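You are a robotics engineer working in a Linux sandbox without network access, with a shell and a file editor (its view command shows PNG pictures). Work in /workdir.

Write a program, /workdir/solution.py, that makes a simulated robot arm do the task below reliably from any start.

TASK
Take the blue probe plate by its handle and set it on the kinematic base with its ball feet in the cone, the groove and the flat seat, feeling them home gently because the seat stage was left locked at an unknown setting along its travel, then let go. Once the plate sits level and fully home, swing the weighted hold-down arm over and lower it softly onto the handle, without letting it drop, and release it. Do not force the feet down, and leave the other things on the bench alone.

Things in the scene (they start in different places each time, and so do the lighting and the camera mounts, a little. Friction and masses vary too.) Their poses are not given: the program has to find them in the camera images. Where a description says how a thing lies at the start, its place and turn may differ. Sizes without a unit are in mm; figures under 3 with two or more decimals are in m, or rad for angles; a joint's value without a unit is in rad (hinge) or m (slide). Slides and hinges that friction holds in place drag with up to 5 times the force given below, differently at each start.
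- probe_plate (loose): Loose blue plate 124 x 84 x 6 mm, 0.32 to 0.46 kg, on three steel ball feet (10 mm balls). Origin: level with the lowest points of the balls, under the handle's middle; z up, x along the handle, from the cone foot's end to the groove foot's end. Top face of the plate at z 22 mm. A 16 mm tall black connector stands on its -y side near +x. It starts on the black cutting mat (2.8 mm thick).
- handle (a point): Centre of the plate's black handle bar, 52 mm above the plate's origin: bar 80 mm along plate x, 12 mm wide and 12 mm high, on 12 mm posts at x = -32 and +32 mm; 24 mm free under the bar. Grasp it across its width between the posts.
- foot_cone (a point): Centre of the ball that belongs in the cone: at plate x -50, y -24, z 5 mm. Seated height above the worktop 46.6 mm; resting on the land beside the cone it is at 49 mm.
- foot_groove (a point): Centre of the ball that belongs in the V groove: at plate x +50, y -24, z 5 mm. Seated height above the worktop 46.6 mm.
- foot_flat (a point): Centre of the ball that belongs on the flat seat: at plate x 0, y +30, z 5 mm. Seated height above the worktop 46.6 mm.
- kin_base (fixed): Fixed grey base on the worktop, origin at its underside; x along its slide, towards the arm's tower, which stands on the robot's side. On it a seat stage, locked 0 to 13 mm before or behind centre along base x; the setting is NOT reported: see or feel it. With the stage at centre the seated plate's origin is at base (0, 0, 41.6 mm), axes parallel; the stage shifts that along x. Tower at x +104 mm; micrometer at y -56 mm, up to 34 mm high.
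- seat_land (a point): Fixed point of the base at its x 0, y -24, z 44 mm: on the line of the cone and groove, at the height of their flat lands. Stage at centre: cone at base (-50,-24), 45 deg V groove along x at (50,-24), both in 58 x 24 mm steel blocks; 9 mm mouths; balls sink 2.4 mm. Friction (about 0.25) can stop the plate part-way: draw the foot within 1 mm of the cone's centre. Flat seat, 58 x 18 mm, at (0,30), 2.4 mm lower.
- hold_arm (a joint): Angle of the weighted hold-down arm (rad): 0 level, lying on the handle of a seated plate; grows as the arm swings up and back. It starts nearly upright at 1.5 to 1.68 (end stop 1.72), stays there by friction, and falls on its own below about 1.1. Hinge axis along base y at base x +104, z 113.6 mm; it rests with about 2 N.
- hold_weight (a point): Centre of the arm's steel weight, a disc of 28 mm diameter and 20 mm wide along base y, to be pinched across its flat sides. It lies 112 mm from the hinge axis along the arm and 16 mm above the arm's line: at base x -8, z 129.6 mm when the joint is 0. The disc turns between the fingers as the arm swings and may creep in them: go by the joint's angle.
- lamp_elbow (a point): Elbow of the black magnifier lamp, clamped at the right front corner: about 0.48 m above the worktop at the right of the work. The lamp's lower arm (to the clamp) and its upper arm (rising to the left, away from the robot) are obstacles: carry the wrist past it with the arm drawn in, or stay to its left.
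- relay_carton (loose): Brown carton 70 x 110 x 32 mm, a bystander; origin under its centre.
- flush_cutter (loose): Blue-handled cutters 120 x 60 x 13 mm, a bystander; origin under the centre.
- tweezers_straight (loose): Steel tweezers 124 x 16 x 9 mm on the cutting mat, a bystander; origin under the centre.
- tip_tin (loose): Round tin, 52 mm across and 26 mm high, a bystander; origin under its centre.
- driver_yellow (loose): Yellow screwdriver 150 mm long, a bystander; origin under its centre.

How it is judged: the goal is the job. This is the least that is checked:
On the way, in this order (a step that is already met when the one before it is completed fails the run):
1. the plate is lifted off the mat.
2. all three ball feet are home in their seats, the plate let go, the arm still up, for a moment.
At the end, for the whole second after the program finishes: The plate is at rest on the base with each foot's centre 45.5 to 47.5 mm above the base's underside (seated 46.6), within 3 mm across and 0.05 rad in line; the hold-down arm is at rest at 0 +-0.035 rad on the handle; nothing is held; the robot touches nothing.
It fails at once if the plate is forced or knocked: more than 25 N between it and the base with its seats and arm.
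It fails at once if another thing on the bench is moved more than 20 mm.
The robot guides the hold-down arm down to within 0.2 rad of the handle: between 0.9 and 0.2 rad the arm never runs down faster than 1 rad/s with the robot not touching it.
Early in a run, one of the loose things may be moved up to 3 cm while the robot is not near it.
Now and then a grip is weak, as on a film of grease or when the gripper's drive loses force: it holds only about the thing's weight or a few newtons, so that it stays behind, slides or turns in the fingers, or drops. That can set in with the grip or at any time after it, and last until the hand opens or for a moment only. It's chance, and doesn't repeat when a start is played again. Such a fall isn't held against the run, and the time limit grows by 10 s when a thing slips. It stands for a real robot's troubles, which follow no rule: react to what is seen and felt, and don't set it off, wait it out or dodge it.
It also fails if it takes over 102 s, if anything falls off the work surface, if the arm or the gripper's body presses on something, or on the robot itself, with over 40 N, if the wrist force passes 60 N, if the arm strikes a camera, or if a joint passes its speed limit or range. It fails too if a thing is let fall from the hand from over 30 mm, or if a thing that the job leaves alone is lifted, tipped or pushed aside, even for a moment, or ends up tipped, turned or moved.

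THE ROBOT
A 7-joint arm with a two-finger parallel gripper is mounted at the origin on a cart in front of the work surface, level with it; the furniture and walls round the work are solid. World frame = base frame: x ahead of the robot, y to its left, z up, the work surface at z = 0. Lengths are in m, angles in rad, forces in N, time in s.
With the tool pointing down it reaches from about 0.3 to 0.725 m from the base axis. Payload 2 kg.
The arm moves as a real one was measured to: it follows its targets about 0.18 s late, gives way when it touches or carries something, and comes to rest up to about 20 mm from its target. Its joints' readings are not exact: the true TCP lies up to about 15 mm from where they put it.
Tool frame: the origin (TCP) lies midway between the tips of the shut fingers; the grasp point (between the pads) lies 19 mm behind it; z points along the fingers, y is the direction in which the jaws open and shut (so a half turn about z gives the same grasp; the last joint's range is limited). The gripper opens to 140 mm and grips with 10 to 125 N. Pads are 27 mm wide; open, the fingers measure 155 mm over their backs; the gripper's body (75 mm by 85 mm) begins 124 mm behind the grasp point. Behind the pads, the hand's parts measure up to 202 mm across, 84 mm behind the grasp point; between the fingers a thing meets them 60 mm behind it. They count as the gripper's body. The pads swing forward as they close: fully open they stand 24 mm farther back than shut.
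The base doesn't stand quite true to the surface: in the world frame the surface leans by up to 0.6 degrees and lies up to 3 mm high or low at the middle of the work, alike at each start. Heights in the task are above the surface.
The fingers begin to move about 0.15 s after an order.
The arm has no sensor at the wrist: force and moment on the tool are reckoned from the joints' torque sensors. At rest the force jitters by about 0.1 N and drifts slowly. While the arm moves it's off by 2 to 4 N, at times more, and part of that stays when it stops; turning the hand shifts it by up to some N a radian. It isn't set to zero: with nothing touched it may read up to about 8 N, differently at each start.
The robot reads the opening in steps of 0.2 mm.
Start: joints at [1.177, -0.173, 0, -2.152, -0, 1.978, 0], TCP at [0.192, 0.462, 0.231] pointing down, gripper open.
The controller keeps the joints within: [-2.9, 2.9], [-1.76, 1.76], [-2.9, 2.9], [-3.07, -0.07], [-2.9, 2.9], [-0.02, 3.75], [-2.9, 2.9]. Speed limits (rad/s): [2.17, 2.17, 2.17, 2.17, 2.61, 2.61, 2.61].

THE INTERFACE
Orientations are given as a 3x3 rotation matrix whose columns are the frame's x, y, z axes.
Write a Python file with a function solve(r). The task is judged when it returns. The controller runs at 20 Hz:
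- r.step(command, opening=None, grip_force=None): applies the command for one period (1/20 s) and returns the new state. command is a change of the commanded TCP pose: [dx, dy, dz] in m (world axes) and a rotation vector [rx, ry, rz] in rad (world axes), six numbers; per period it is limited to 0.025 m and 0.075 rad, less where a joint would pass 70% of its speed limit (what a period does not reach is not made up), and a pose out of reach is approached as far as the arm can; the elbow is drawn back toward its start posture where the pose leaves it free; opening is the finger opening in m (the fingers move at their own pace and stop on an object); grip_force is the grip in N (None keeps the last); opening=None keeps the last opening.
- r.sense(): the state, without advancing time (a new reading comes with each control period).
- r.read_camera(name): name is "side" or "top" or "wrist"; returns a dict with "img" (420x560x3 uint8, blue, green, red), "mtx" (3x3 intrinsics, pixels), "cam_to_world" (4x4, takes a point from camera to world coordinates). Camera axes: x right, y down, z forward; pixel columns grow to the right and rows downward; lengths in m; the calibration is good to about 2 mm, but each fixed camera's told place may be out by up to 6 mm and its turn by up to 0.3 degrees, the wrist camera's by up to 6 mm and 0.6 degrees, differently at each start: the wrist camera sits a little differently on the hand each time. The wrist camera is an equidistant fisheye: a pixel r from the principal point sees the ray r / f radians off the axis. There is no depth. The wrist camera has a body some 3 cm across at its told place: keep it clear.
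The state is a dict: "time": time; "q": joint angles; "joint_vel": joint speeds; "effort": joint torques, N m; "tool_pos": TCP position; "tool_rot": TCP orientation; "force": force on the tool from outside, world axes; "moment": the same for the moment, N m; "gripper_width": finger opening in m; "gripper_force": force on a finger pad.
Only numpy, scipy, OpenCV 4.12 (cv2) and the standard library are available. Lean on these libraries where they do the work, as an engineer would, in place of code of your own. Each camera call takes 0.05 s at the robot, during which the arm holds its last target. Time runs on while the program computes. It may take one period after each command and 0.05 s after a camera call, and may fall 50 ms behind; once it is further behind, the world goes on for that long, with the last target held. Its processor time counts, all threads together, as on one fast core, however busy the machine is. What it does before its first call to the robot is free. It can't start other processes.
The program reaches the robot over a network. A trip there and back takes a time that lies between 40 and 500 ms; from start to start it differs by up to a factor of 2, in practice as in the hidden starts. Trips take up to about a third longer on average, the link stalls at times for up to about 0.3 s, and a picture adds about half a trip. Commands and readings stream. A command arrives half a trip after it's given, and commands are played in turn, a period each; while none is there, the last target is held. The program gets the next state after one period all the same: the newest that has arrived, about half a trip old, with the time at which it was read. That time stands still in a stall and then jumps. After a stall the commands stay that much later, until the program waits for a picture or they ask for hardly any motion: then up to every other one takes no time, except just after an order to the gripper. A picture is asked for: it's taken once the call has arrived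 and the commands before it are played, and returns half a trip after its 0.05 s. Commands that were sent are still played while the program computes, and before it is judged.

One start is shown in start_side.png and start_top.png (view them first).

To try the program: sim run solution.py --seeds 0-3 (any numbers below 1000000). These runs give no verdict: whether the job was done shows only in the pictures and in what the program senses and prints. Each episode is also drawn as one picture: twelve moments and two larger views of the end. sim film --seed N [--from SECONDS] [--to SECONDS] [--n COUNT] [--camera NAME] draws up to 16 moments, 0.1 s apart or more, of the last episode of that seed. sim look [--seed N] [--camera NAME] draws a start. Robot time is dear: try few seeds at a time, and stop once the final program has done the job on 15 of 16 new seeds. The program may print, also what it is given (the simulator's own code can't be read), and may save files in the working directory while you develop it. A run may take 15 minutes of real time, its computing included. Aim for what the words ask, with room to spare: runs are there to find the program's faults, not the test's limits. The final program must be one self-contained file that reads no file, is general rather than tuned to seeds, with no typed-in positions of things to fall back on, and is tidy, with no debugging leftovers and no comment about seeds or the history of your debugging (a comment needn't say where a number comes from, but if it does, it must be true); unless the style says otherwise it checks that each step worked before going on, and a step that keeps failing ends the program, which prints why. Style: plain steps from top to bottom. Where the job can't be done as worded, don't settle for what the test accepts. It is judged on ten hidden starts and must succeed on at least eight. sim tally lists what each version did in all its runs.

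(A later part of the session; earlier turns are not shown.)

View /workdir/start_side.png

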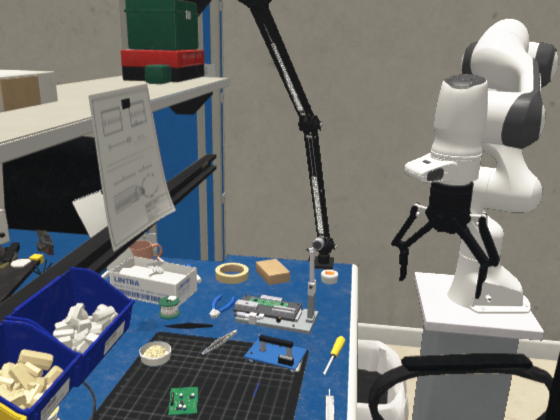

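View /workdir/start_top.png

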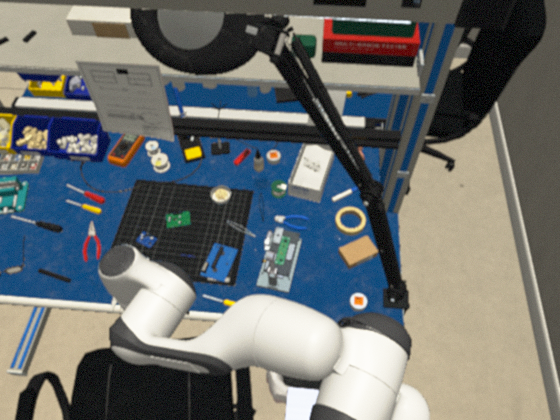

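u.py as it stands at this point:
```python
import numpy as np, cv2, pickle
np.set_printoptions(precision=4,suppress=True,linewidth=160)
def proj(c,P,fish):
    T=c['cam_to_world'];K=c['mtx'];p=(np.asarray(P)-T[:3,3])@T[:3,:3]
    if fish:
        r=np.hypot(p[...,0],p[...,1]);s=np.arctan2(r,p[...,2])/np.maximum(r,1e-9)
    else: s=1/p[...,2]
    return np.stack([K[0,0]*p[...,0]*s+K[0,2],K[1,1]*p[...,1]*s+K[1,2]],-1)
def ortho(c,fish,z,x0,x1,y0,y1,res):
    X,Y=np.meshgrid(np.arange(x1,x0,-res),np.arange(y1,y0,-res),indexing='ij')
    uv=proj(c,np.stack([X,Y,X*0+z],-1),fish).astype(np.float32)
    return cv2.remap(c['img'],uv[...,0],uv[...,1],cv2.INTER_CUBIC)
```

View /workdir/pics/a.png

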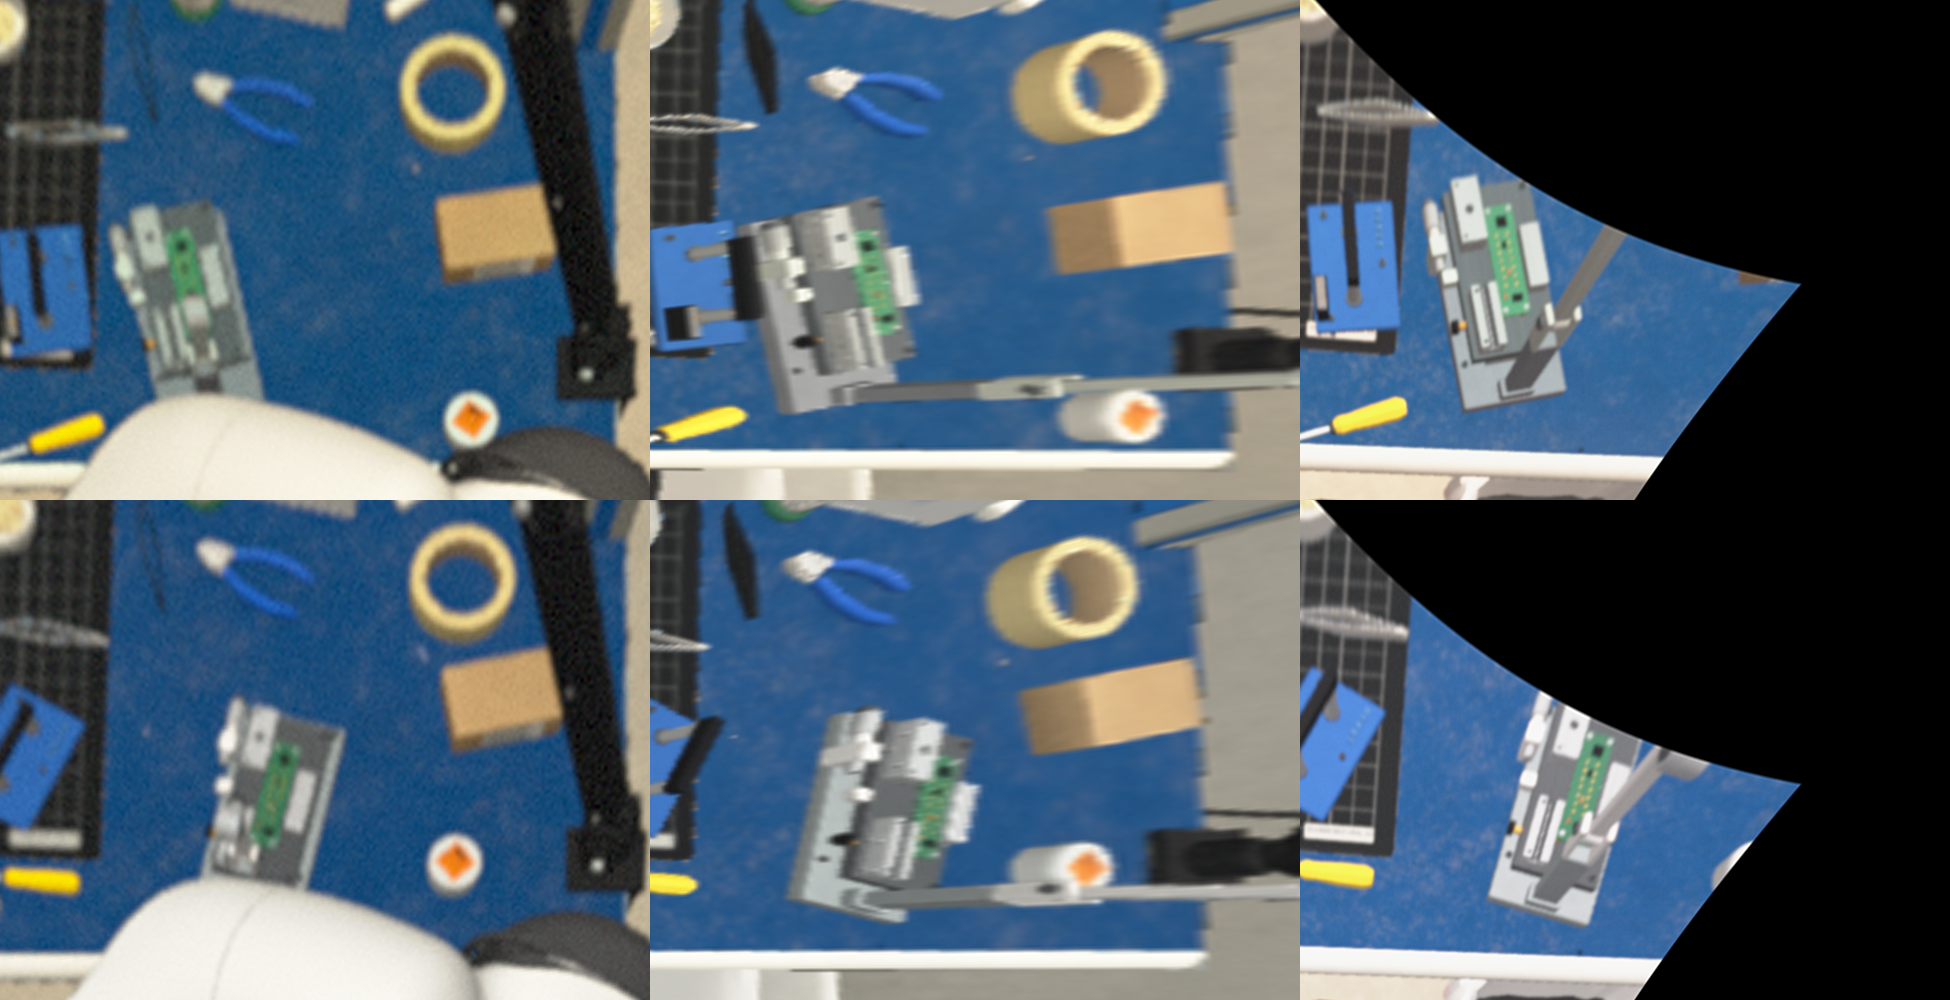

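```bash
cd /workdir; python3 -c "
from u import *
o=pickle.load(open('d/e0_0.pkl','rb'))
cv2.imwrite('pics/a.png',cv2.resize(np.hstack([o['top']['img'],o['side']['img']]),None,fx=1.7,fy=1.7,interpolation=cv2.INTER_CUBIC))
"
```

View /workdir/pics/a.png

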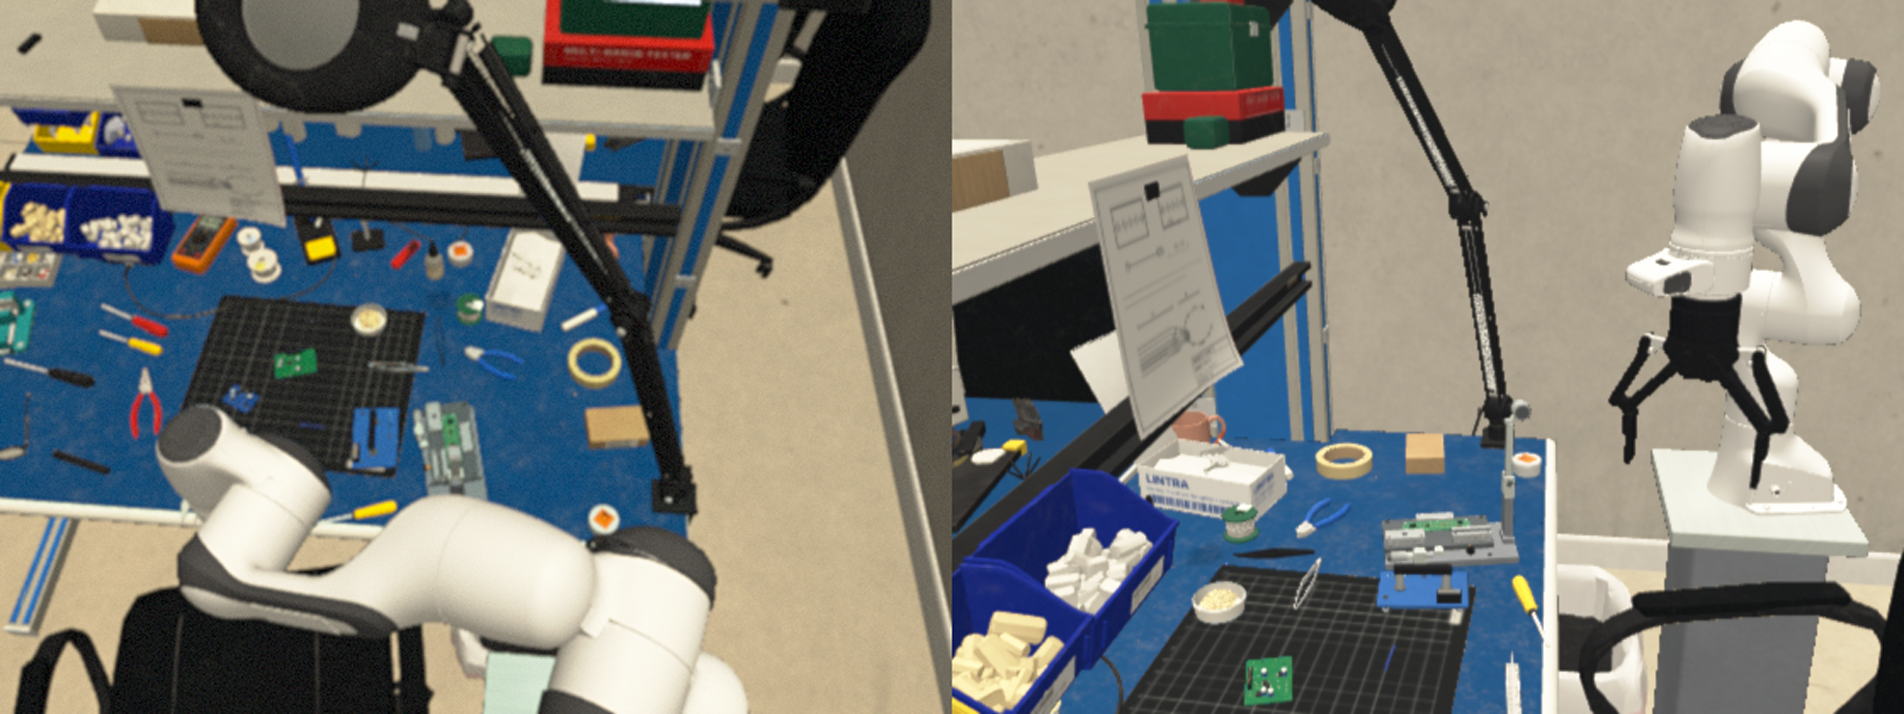

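```bash
cd /workdir; python3 -c "
from u import *
o=pickle.load(open('d/e0_0.pkl','rb'))
def tri(a,b):
    A=np.zeros((3,3));B=np.zeros(3)
    for c,uv in ((o['top'],a),(o['side'],b)):
        d=c['cam_to_world'][:3,:3]@np.linalg.solve(c['mtx'],[uv[0]/1.7,uv[1]/1.7,1]);d/=np.linalg.norm(d);M=np.eye(3)-np.outer(d,d);A+=M;B+=M@c['cam_to_world'][:3,3]
    return np.linalg.solve(A,B)
print(tri((630,310),(1468-952,207)),tri((450,60),(1375-952,20)),tri((285,225),(1145-952,435)))
"
cat > e1.py <<'E'
import numpy as np, pickle, time, os
from scipy.spatial.transform import Rotation as Rot
def down(yaw):
    c,s=np.cos(yaw),np.sin(yaw); return np.array([[c,s,0],[s,-c,0],[0,0,-1.]])
def solve(r):
    np.set_printoptions(precision=4,suppress=True)
    s=r.sense(); P=np.array([0.192,0.462,0.231]); R=down(1.177); log=[]; pics=[]
    def go(p,Rn,T,hold,op=None):
        nonlocal P,R,s
        n=int(T*20); p0=P.copy(); R0=R.copy(); rv=Rot.from_matrix(Rn@R0.T).as_rotvec()
        for i in range(1,n+1+int(hold*20)):
            u=min(i/n,1); u=u*u*(3-2*u)
            pn=p0+(np.array(p)-p0)*u; Rk=Rot.from_rotvec(rv*u).as_matrix()@R0
            s=r.step(np.r_[pn-P,Rot.from_matrix(Rk@R.T).as_rotvec()],op); P,R=pn,Rk
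            log.append(dict(s,P=P.copy(),R=R.copy()))
    def pic(n='wrist'):
        c=r.read_camera(n); c['s']=r.sense(); pics.append(c)
        print(c['s']['time'],'err',(c['s']['tool_pos']-P)*1e3,Rot.from_matrix(c['s']['tool_rot']@R.T).as_rotvec(),c['s']['force'],c['s']['q'])
    go([0.52,0.40,0.26],down(0),2,1.0); pic(); pic('top'); pic('side')
    go([0.52,0.40,0.14],down(0),1,1.0); pic()
    go([0.52,0.40,0.10],down(0),1,1.0); pic()
    go([0.55,0.40,0.15],down(0),1,0.2)
    go([0.55,0.27,0.15],down(0),1.2,1.0); pic()
    go([0.55,0.27,0.10],down(0),1,1.0); pic()
    go([0.55,0.27,0.08],down(0),1,1.0,0.06); pic()
    go([0.55,0.30,0.08],down(0),1,1.0,0.012); pic()
    go([0.55,0.24,0.08],down(0),1,1.0,0.0); pic()
    # slow ramps
    for ax in range(3):
        d=np.zeros(3);d[ax]=0.012;p=P.copy()
        go(p+d,R,1.5,0.3); go(p,R,1.5,0.3)
    pickle.dump(dict(log=log,pics=pics),open('/workdir/d/e1_%d.pkl'%len(os.listdir('/workdir/d')),'wb'))
E
sim run e1.py --seeds 0; ls d
```

```text
[ 0.494  -0.0024  0.4844] [0.6034 0.2403 0.7706] [0.7938 0.5769 0.3028]
seed 0: ran (32.62 s)
  peaks (forces smoothed over 0.04 s; joint_speed as a share of its limit): {'wrist_N': 1.06, 'joint_speed': 0.26}
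  printed:
    3.175 err [ 1.7731  1.7506 -5.3516] [ 0.0075 -0.011   0.0186] [ 9.4048 -5.3116 -4.8474] [ 0.7764  0.3059 -0.143  -1.4932  0.0437  1.8094  0.6116]
    3.3667 err [ 1.6799  1.9646 -5.3555] [ 0.0086 -0.0103  0.0185] [ 9.2409 -5.638  -4.2582] [ 0.7726  0.3059 -0.1387 -1.493   0.0437  1.8094  0.6119]
    3.5417 err [ 1.7001  1.9716 -5.3304] [ 0.0086 -0.0103  0.0184] [ 9.1164 -5.3427 -4.3   ] [ 0.7724  0.3059 -0.1386 -1.493   0.0437  1.8094  0.612 ]
    5.75 err [-2.252   1.4114 -4.7171] [-0.0053  0.0206  0.0154] [ 7.7949 -4.8794 -3.4119] [ 0.7166  0.389  -0.0706 -1.6686  0.039   2.0368  0.6178]
    7.9333 err [-2.889   0.8589 -1.9261] [-0.0045  0.0195  0.0149] [ 7.9253 -3.5975 -3.1151] [ 0.6908  0.4221 -0.0401 -1.717   0.0288  2.1203  0.6238]
    11.5583 err [ 1.3835  3.6601 -5.2306] [-0.0071  0.0213 -0.0165] [ 8.496  -3.5011 -3.8534] [ 0.5116  0.2614 -0.0571 -1.8306  0.0204  2.0692  0.4627]
    13.775 err [-3.168   1.9934 -1.9156] [-0.0035  0.0195 -0.0159] [ 8.5719 -4.4561 -2.5317] [ 0.4907  0.296  -0.0342 -1.908   0.0191  2.1847  0.4627]
    15.9833 err [-3.077   1.8609 -0.7748] [-0.0035  0.0189 -0.0145] [ 7.8825 -4.2952 -2.5696] [ 0.4815  0.3203 -0.0243 -1.9249  0.0164  2.2266  0.4627]
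    18.2 err [-7.0416 -2.1124 -2.4579] [0.0066 0.0171 0.0132] [ 7.1844 -6.1921 -4.9582] [ 0.4928  0.3406  0.0028 -1.9004  0.0163  2.2289  0.4723]
    20.425 err [ 1.3494  4.1864 -6.3324] [-0.0044  0.0221 -0.0176] [ 9.3101 -2.508  -3.971 ] [ 0.4334  0.3098 -0.02   -1.9557  0.0142  2.2434  0.4229]
seed 0 drawn, picture: /workdir/pics/film_3_0.png
1 run
e0_0.pkl
e0_1.pkl
e1_2.pkl
```

```bash
cd /workdir; python3 -c "
from u import *
o=pickle.load(open('d/e1_2.pkl','rb'))
w=[p['img'] for i,p in enumerate(o['pics'])]
cv2.imwrite('pics/a.png',np.vstack([np.hstack([w[0],w[3],w[4]]),np.hstack(w[5:8]),np.hstack([w[8],w[9],w[1]])]))
cv2.imwrite('pics/b.png',cv2.resize(w[6],None,fx=3,fy=3,interpolation=cv2.INTER_CUBIC))
"; python3 -c "import matplotlib; print(matplotlib.__version__)"
```

View /workdir/pics/a.png

View /workdir/pics/b.png

```text
Traceback (most recent call last):
  File "<string>", line 1, in <module>
    import matplotlib; print(matplotlib.__version__)
    ^^^^^^^^^^^^^^^^^
ModuleNotFoundError: No module named 'matplotlib'
```

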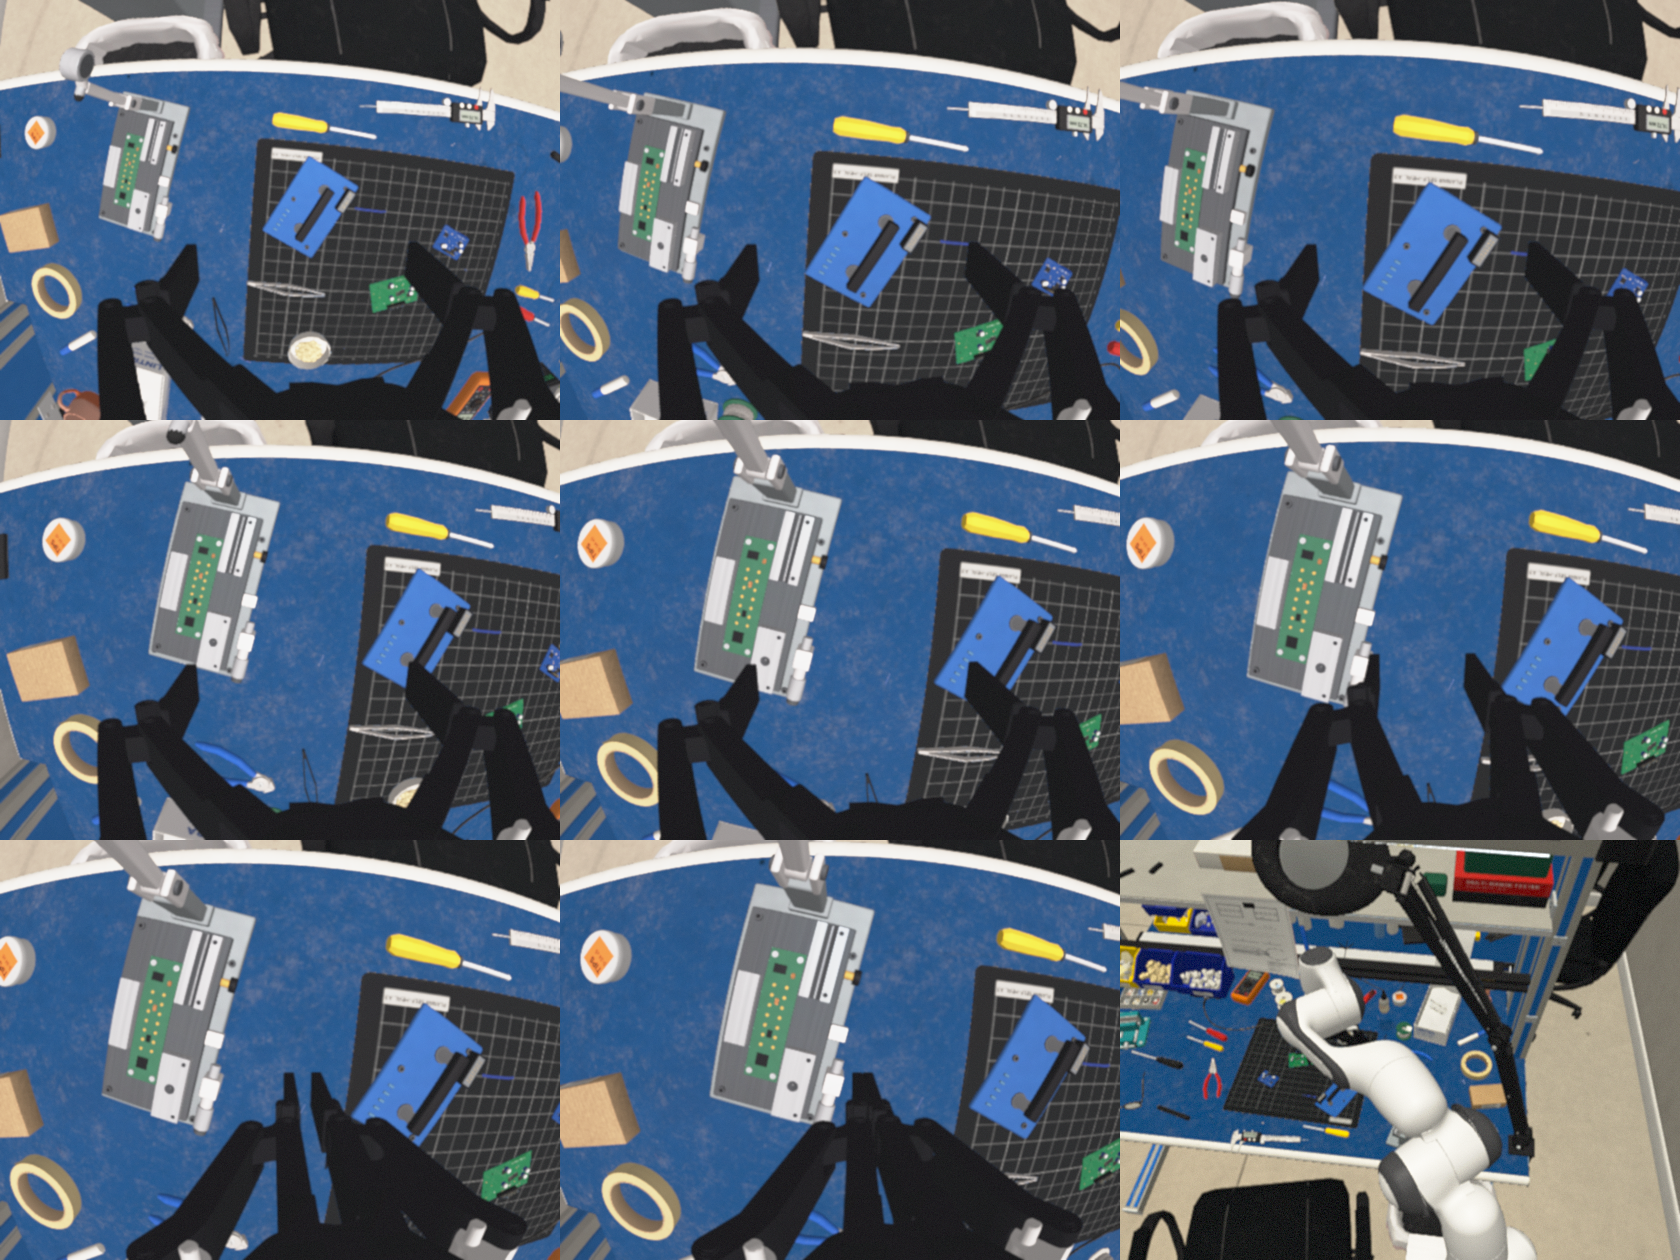

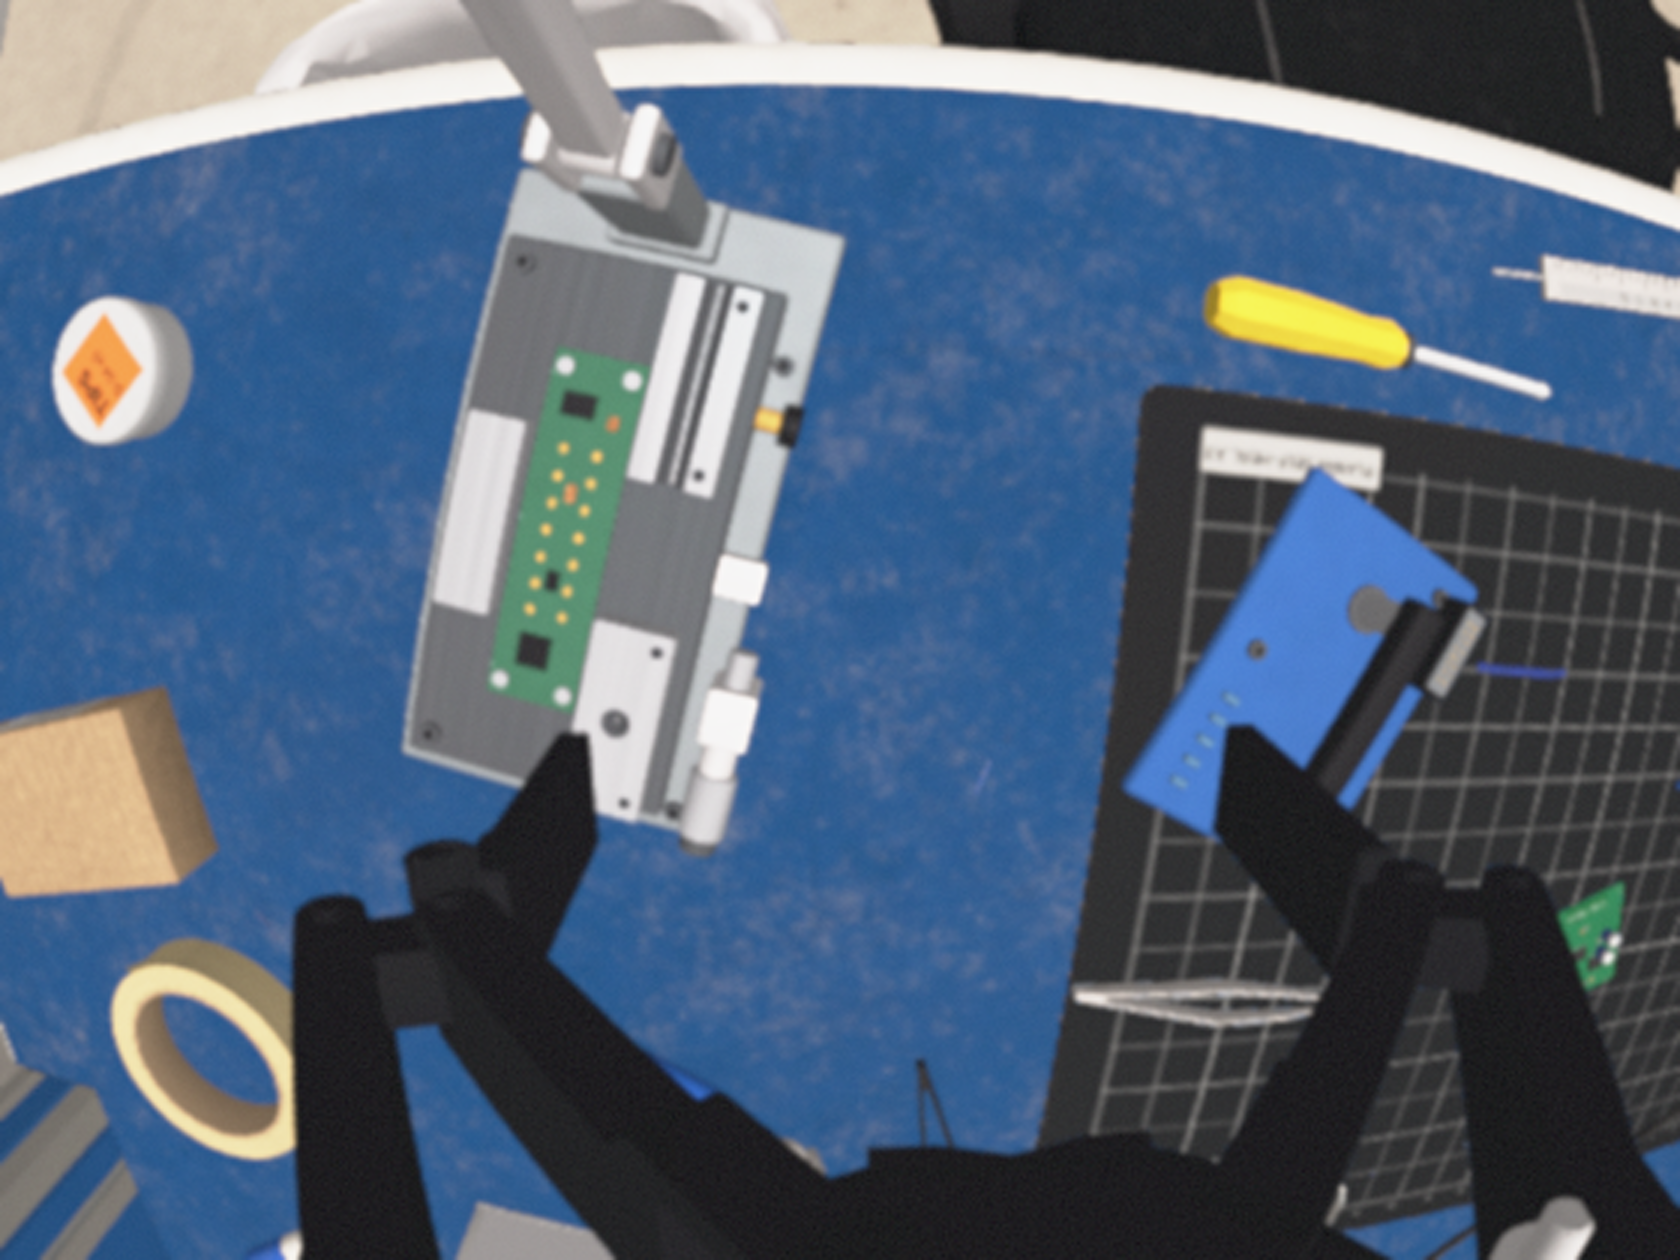

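```bash
cd /workdir; cat >> u.py <<'E'
def plot(fn,t,rows,W=1700,H=190):
    cols=[(0,0,220),(0,150,0),(220,0,0),(0,160,200),(200,0,200),(150,150,0),(0,0,0)]
    ims=[];t=np.asarray(t)
    for name,Y in rows:
        Y=np.asarray(Y,float).reshape(len(t),-1);im=np.full((H,W,3),255,np.uint8)
        lo,hi=np.nanmin(Y),np.nanmax(Y);hi+=1e-9
        X=60+(t-t[0])/(t[-1]-t[0])*(W-70)
        st=1 if t[-1]-t[0]<40 else 5
        for k in range(int(np.ceil(t[0])),int(t[-1])+1):
            if k%st: continue
            x=int(60+(k-t[0])/(t[-1]-t[0])*(W-70));cv2.line(im,(x,0),(x,H),(225,225,225));cv2.putText(im,str(k),(x,H-2),0,.35,(0,0,0))
        for v in np.linspace(lo,hi,5):
            y=int(H-15-(v-lo)/(hi-lo)*(H-25));cv2.line(im,(60,y),(W,y),(225,225,225));cv2.putText(im,'%.3g'%v if abs(v)<100 else '%.1f'%v,(0,y+4),0,.4,(0,0,0))
        for j in range(Y.shape[1]):
            y=H-15-(Y[:,j]-lo)/(hi-lo)*(H-25)
            cv2.polylines(im,[(np.c_[X,y]*8).astype(np.int32)],False,cols[j%7],1,cv2.LINE_AA,3)
        cv2.putText(im,name,(70,14),0,.5,(0,0,0));ims.append(im)
    cv2.imwrite(fn,np.vstack(ims))
E
python3 -c "
from u import *
from scipy.spatial.transform import Rotation as Rot
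o=pickle.load(open('d/e1_2.pkl','rb'));L=o['log']
g=lambda k,L:np.array([l[k] for l in L])
t=g('time',L);e=Rot.from_matrix(g('tool_rot',L)@g('R',L).transpose(0,2,1)).as_rotvec()
plot('pics/a.png',t,[('err',np.clip((g('tool_pos',L)-g('P',L))*1e3,-15,15)),('rot',np.clip(e,-.04,.04)),('F',g('force',L)),('M',g('moment',L)),('w',g('gripper_width',L))])
L=[l for l in L if l['time']>20.4];t=g('time',L);e=Rot.from_matrix(g('tool_rot',L)@g('R',L).transpose(0,2,1)).as_rotvec()
plot('pics/b.png',t,[('xyz'[a],np.c_[g('tool_pos',L)[:,a],g('P',L)[:,a]]*1e3) for a in range(3)]+[('rot',e),('q',g('q',L)-L[0]['q']),('F',g('force',L))])
print(g('tool_pos',L)[:12]*1e3, np.diff(t)[:40])
"
```

View /workdir/pics/a.png

View /workdir/pics/b.png

```text
[[551.3496 244.1735  73.6598]
 [551.3452 244.1755  73.6558]
 [551.3478 244.1798  73.656 ]
 [551.3474 244.1838  73.6666]
 [551.3464 244.1767  73.6591]
 [551.3517 244.1881  73.668 ]
 [551.353  244.1839  73.6611]
 [551.3709 244.186   73.6739]
 [551.3767 244.1957  73.669 ]
 [551.3952 244.191   73.6707]
 [551.4162 244.2133  73.6699]
 [551.4416 244.2159  73.6809]] [0.0583 0.05   0.05   0.05   0.05   0.0417 0.0583 0.05   0.0417 0.0583 0.05   0.05   0.0417 0.0416 0.0584 0.05   0.05   0.0583 0.05   0.0417 0.0583 0.05
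 0.05   0.0417 0.0583 0.05   0.05   0.0333 0.0667 0.05   0.05   0.0417 0.05   0.0333 0.     0.     0.     0.2167 0.05   0.0583]
```

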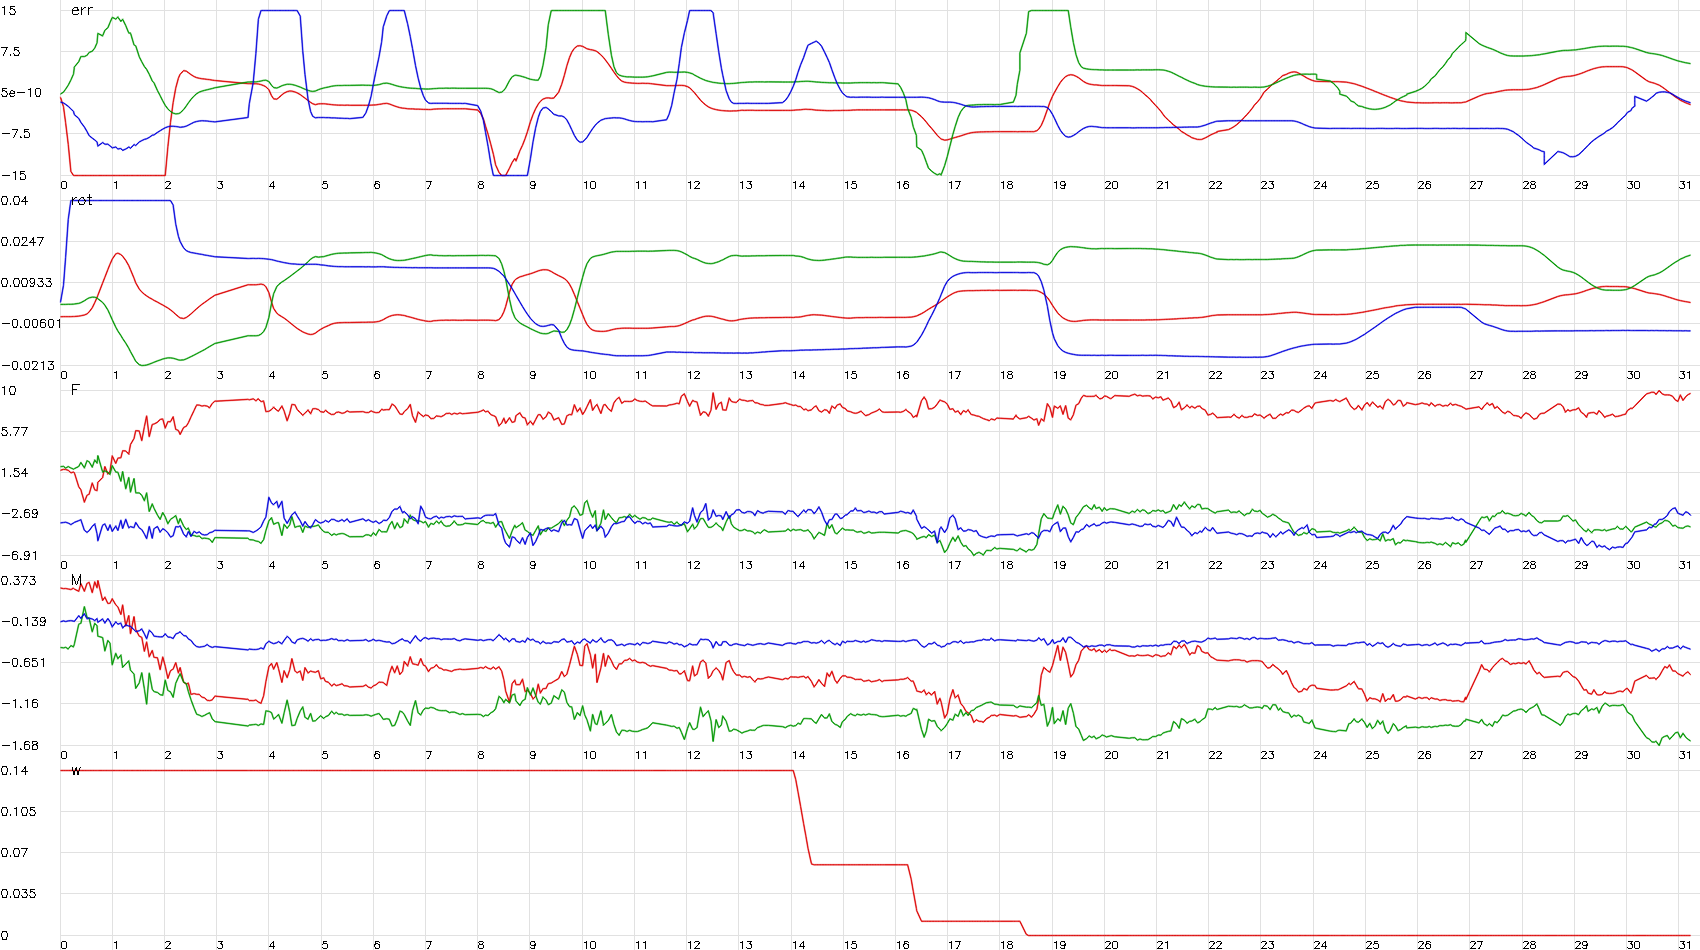

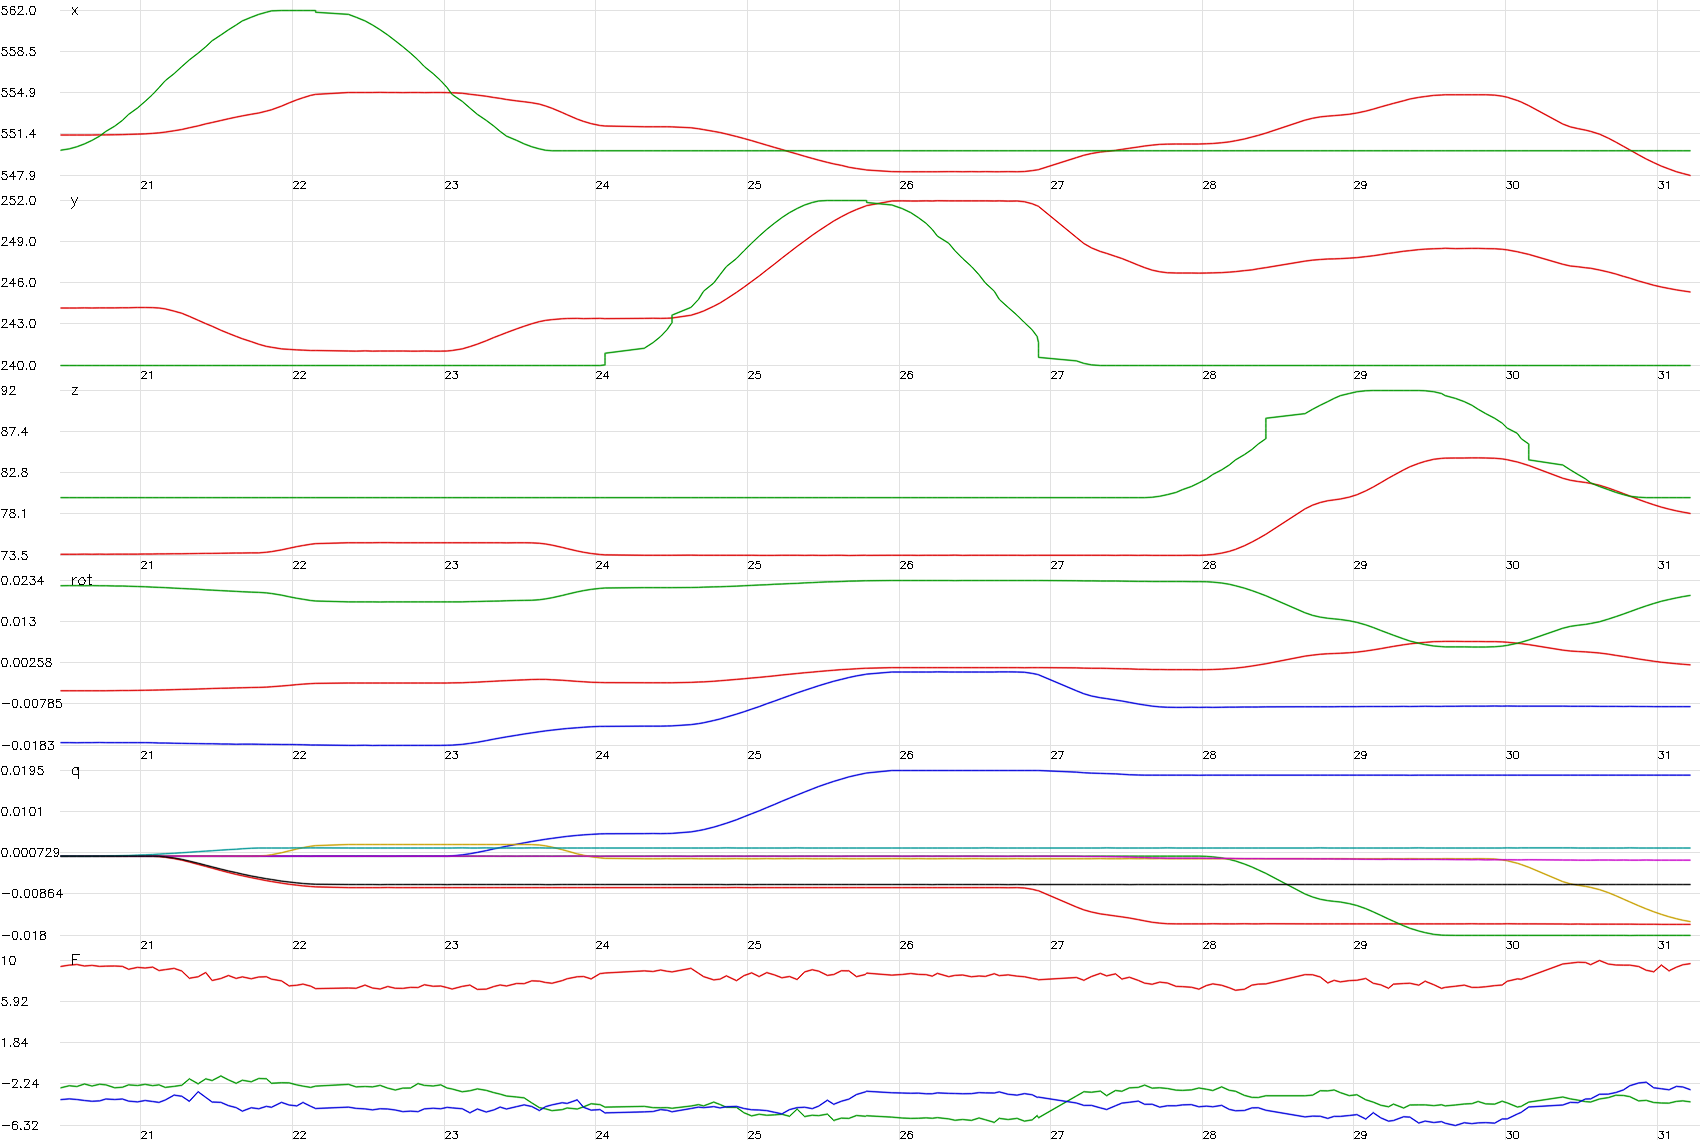

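```bash
cd /workdir; cat > kin.py <<'E'
from u import *
from scipy.spatial.transform import Rotation as Rot
DH=[(0,.333,0),(0,0,-np.pi/2),(0,.316,np.pi/2),(.0825,0,np.pi/2),(-.0825,.384,-np.pi/2),(0,0,np.pi/2),(.088,0,np.pi/2)]
def frames(q):
    T=np.eye(4);out=[]
    for (a,d,al),t in zip(DH,q):
        ca,sa,c,s=np.cos(al),np.sin(al),np.cos(t),np.sin(t)
        T=T@np.array([[c,-s,0,a],[s*ca,c*ca,-sa,-d*sa],[s*sa,c*sa,ca,d*ca],[0,0,0,1]]);out.append(T)
    return out
def jac(q,L):
    F=frames(q);p=F[-1][:3,3]+F[-1][:3,2]*L
    return np.array([np.r_[np.cross(T[:3,2],p-T[:3,3]),T[:3,2]] for T in F]).T,p,F[-1][:3,:3]
g=lambda k,L:np.array([l[k] for l in L])
E
python3 -c "
from kin import *
o=pickle.load(open('d/e1_2.pkl','rb'));L=o['log']
for l in L[::150]:
    T=frames(l['q'])[-1];print(T[:3,:3].T@(l['tool_pos']-T[:3,3]),Rot.from_matrix(T[:3,:3].T@l['tool_rot']).as_rotvec())
t=g('time',L);q=g('q',L);E=g('effort',L)
plot('pics/a.png',t,[('q%d'%(j+1),q[:,j]) for j in range(7)],H=150)
"
```

View /workdir/pics/a.png

```text
[-0.     -0.      0.3509] [ 0. -0. -0.]
[-0.     -0.      0.3509] [ 0. -0.  0.]
[-0.     -0.      0.3509] [ 0. -0.  0.]
[-0.     -0.      0.3509] [ 0. -0.  0.]
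```

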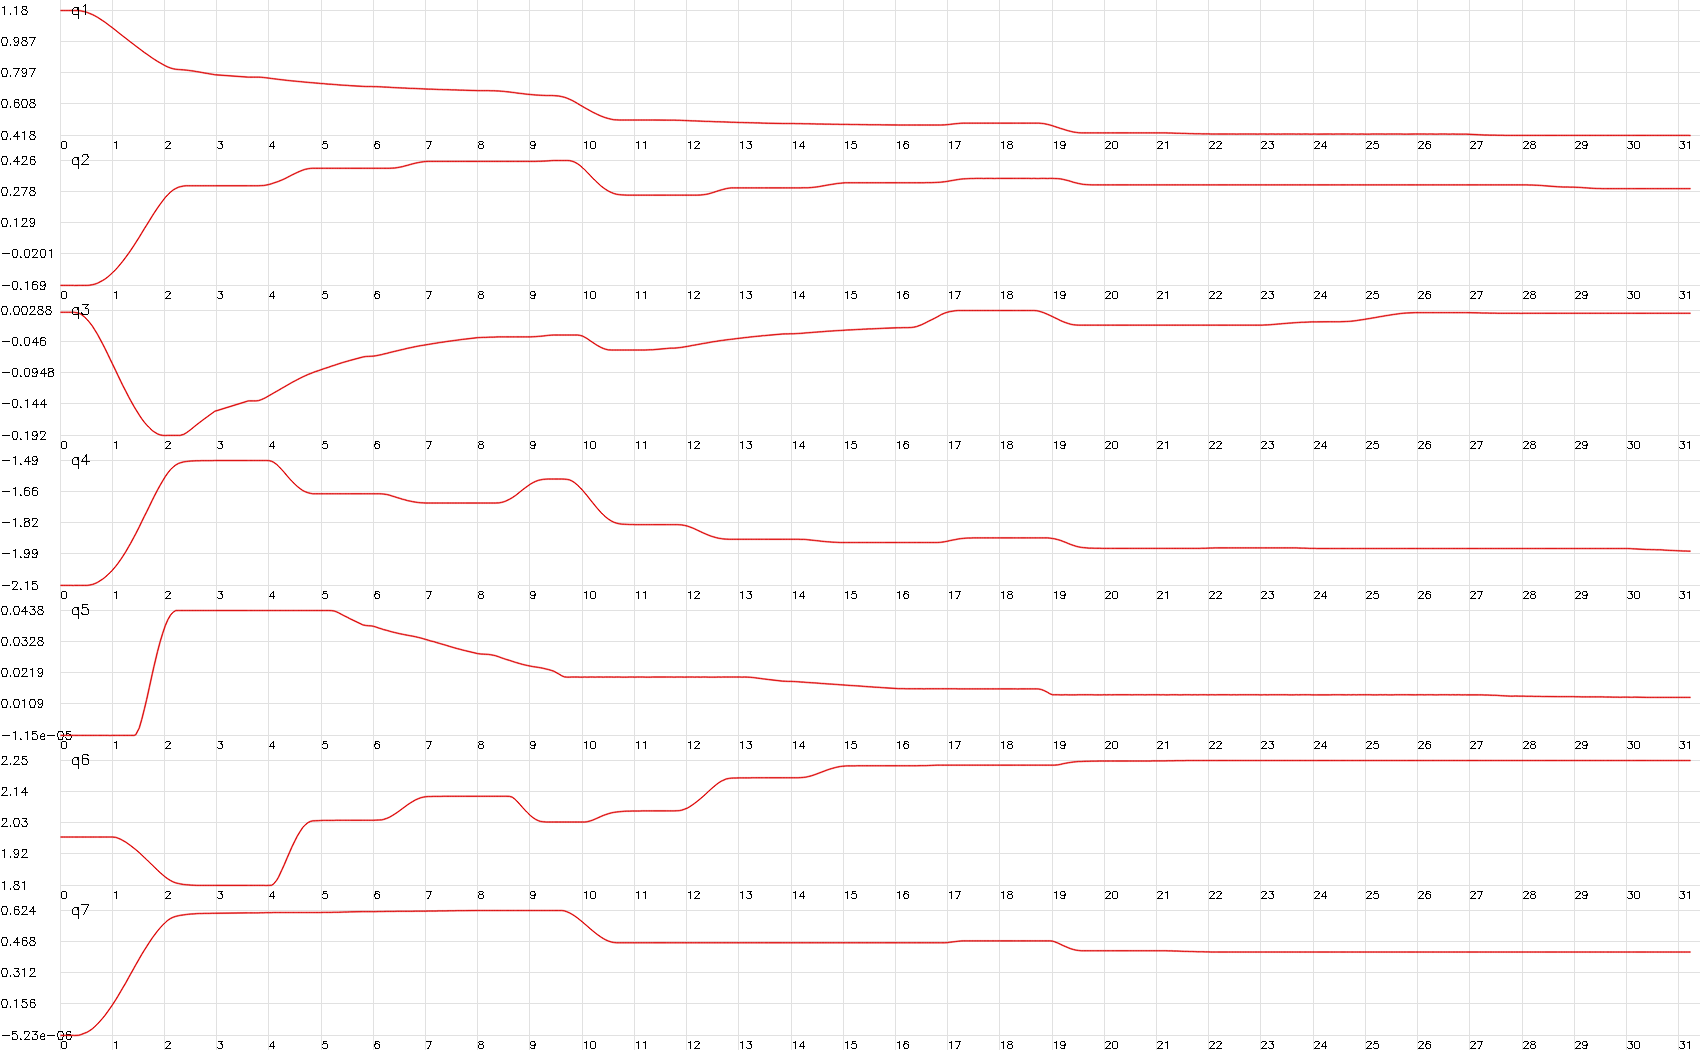

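```bash
cd /workdir; cat > id1.py <<'E'
from kin import *
o=pickle.load(open('d/e1_2.pkl','rb'));L=o['log']
t=g('time',L);q=g('q',L)
def sim(k):
    qd=np.array([1.177,-0.173,0,-2.152,0,1.978,0]);_,p0,R0=jac(qd,.3509);out=[]
    off=p0-[0.192,0.462,0.231]
    for l in L:
        J,p,R=jac(qd,.3509);N=np.eye(7)-np.linalg.pinv(J)@J
        qd=qd+N[:,2]*(-k*qd[2])
        for _ in range(2):
            J,p,R=jac(qd,.3509);qd=qd+np.linalg.pinv(J)@np.r_[l['P']+off-p,Rot.from_matrix(l['R']@R.T).as_rotvec()]
        out.append(qd)
    return np.array(out)
for k in (0.02,0.03,0.04,0.05,0.06):
    qd=sim(k);print(k,(qd-q)[[50,55,95,135,200,240,280],2])
qd=sim(.04);e=qd[:-2]-q[2:]
v=np.gradient(q,axis=0)[2:]*20
plot('pics/a.png',t[2:],[('q%d'%(j+1),np.c_[np.clip(e[:,j],-.04,.04),np.clip(v[:,j],-.01,.01)]) for j in range(7)],H=170)
E
python3 id1.py
```

View /workdir/pics/a.png

```text
0.02 [-0.012  -0.0181 -0.0364 -0.0331 -0.0343 -0.0223 -0.0146]
0.03 [ 0.0171  0.0138  0.0022  0.0016 -0.0025  0.0058  0.0082]
0.04 [0.0417 0.04   0.0281 0.0208 0.0131 0.0187 0.0172]
0.05 [0.0625 0.0616 0.0454 0.0313 0.0219 0.0255 0.0214]
0.06 [0.0801 0.0794 0.057  0.0371 0.0276 0.0296 0.0235]
```

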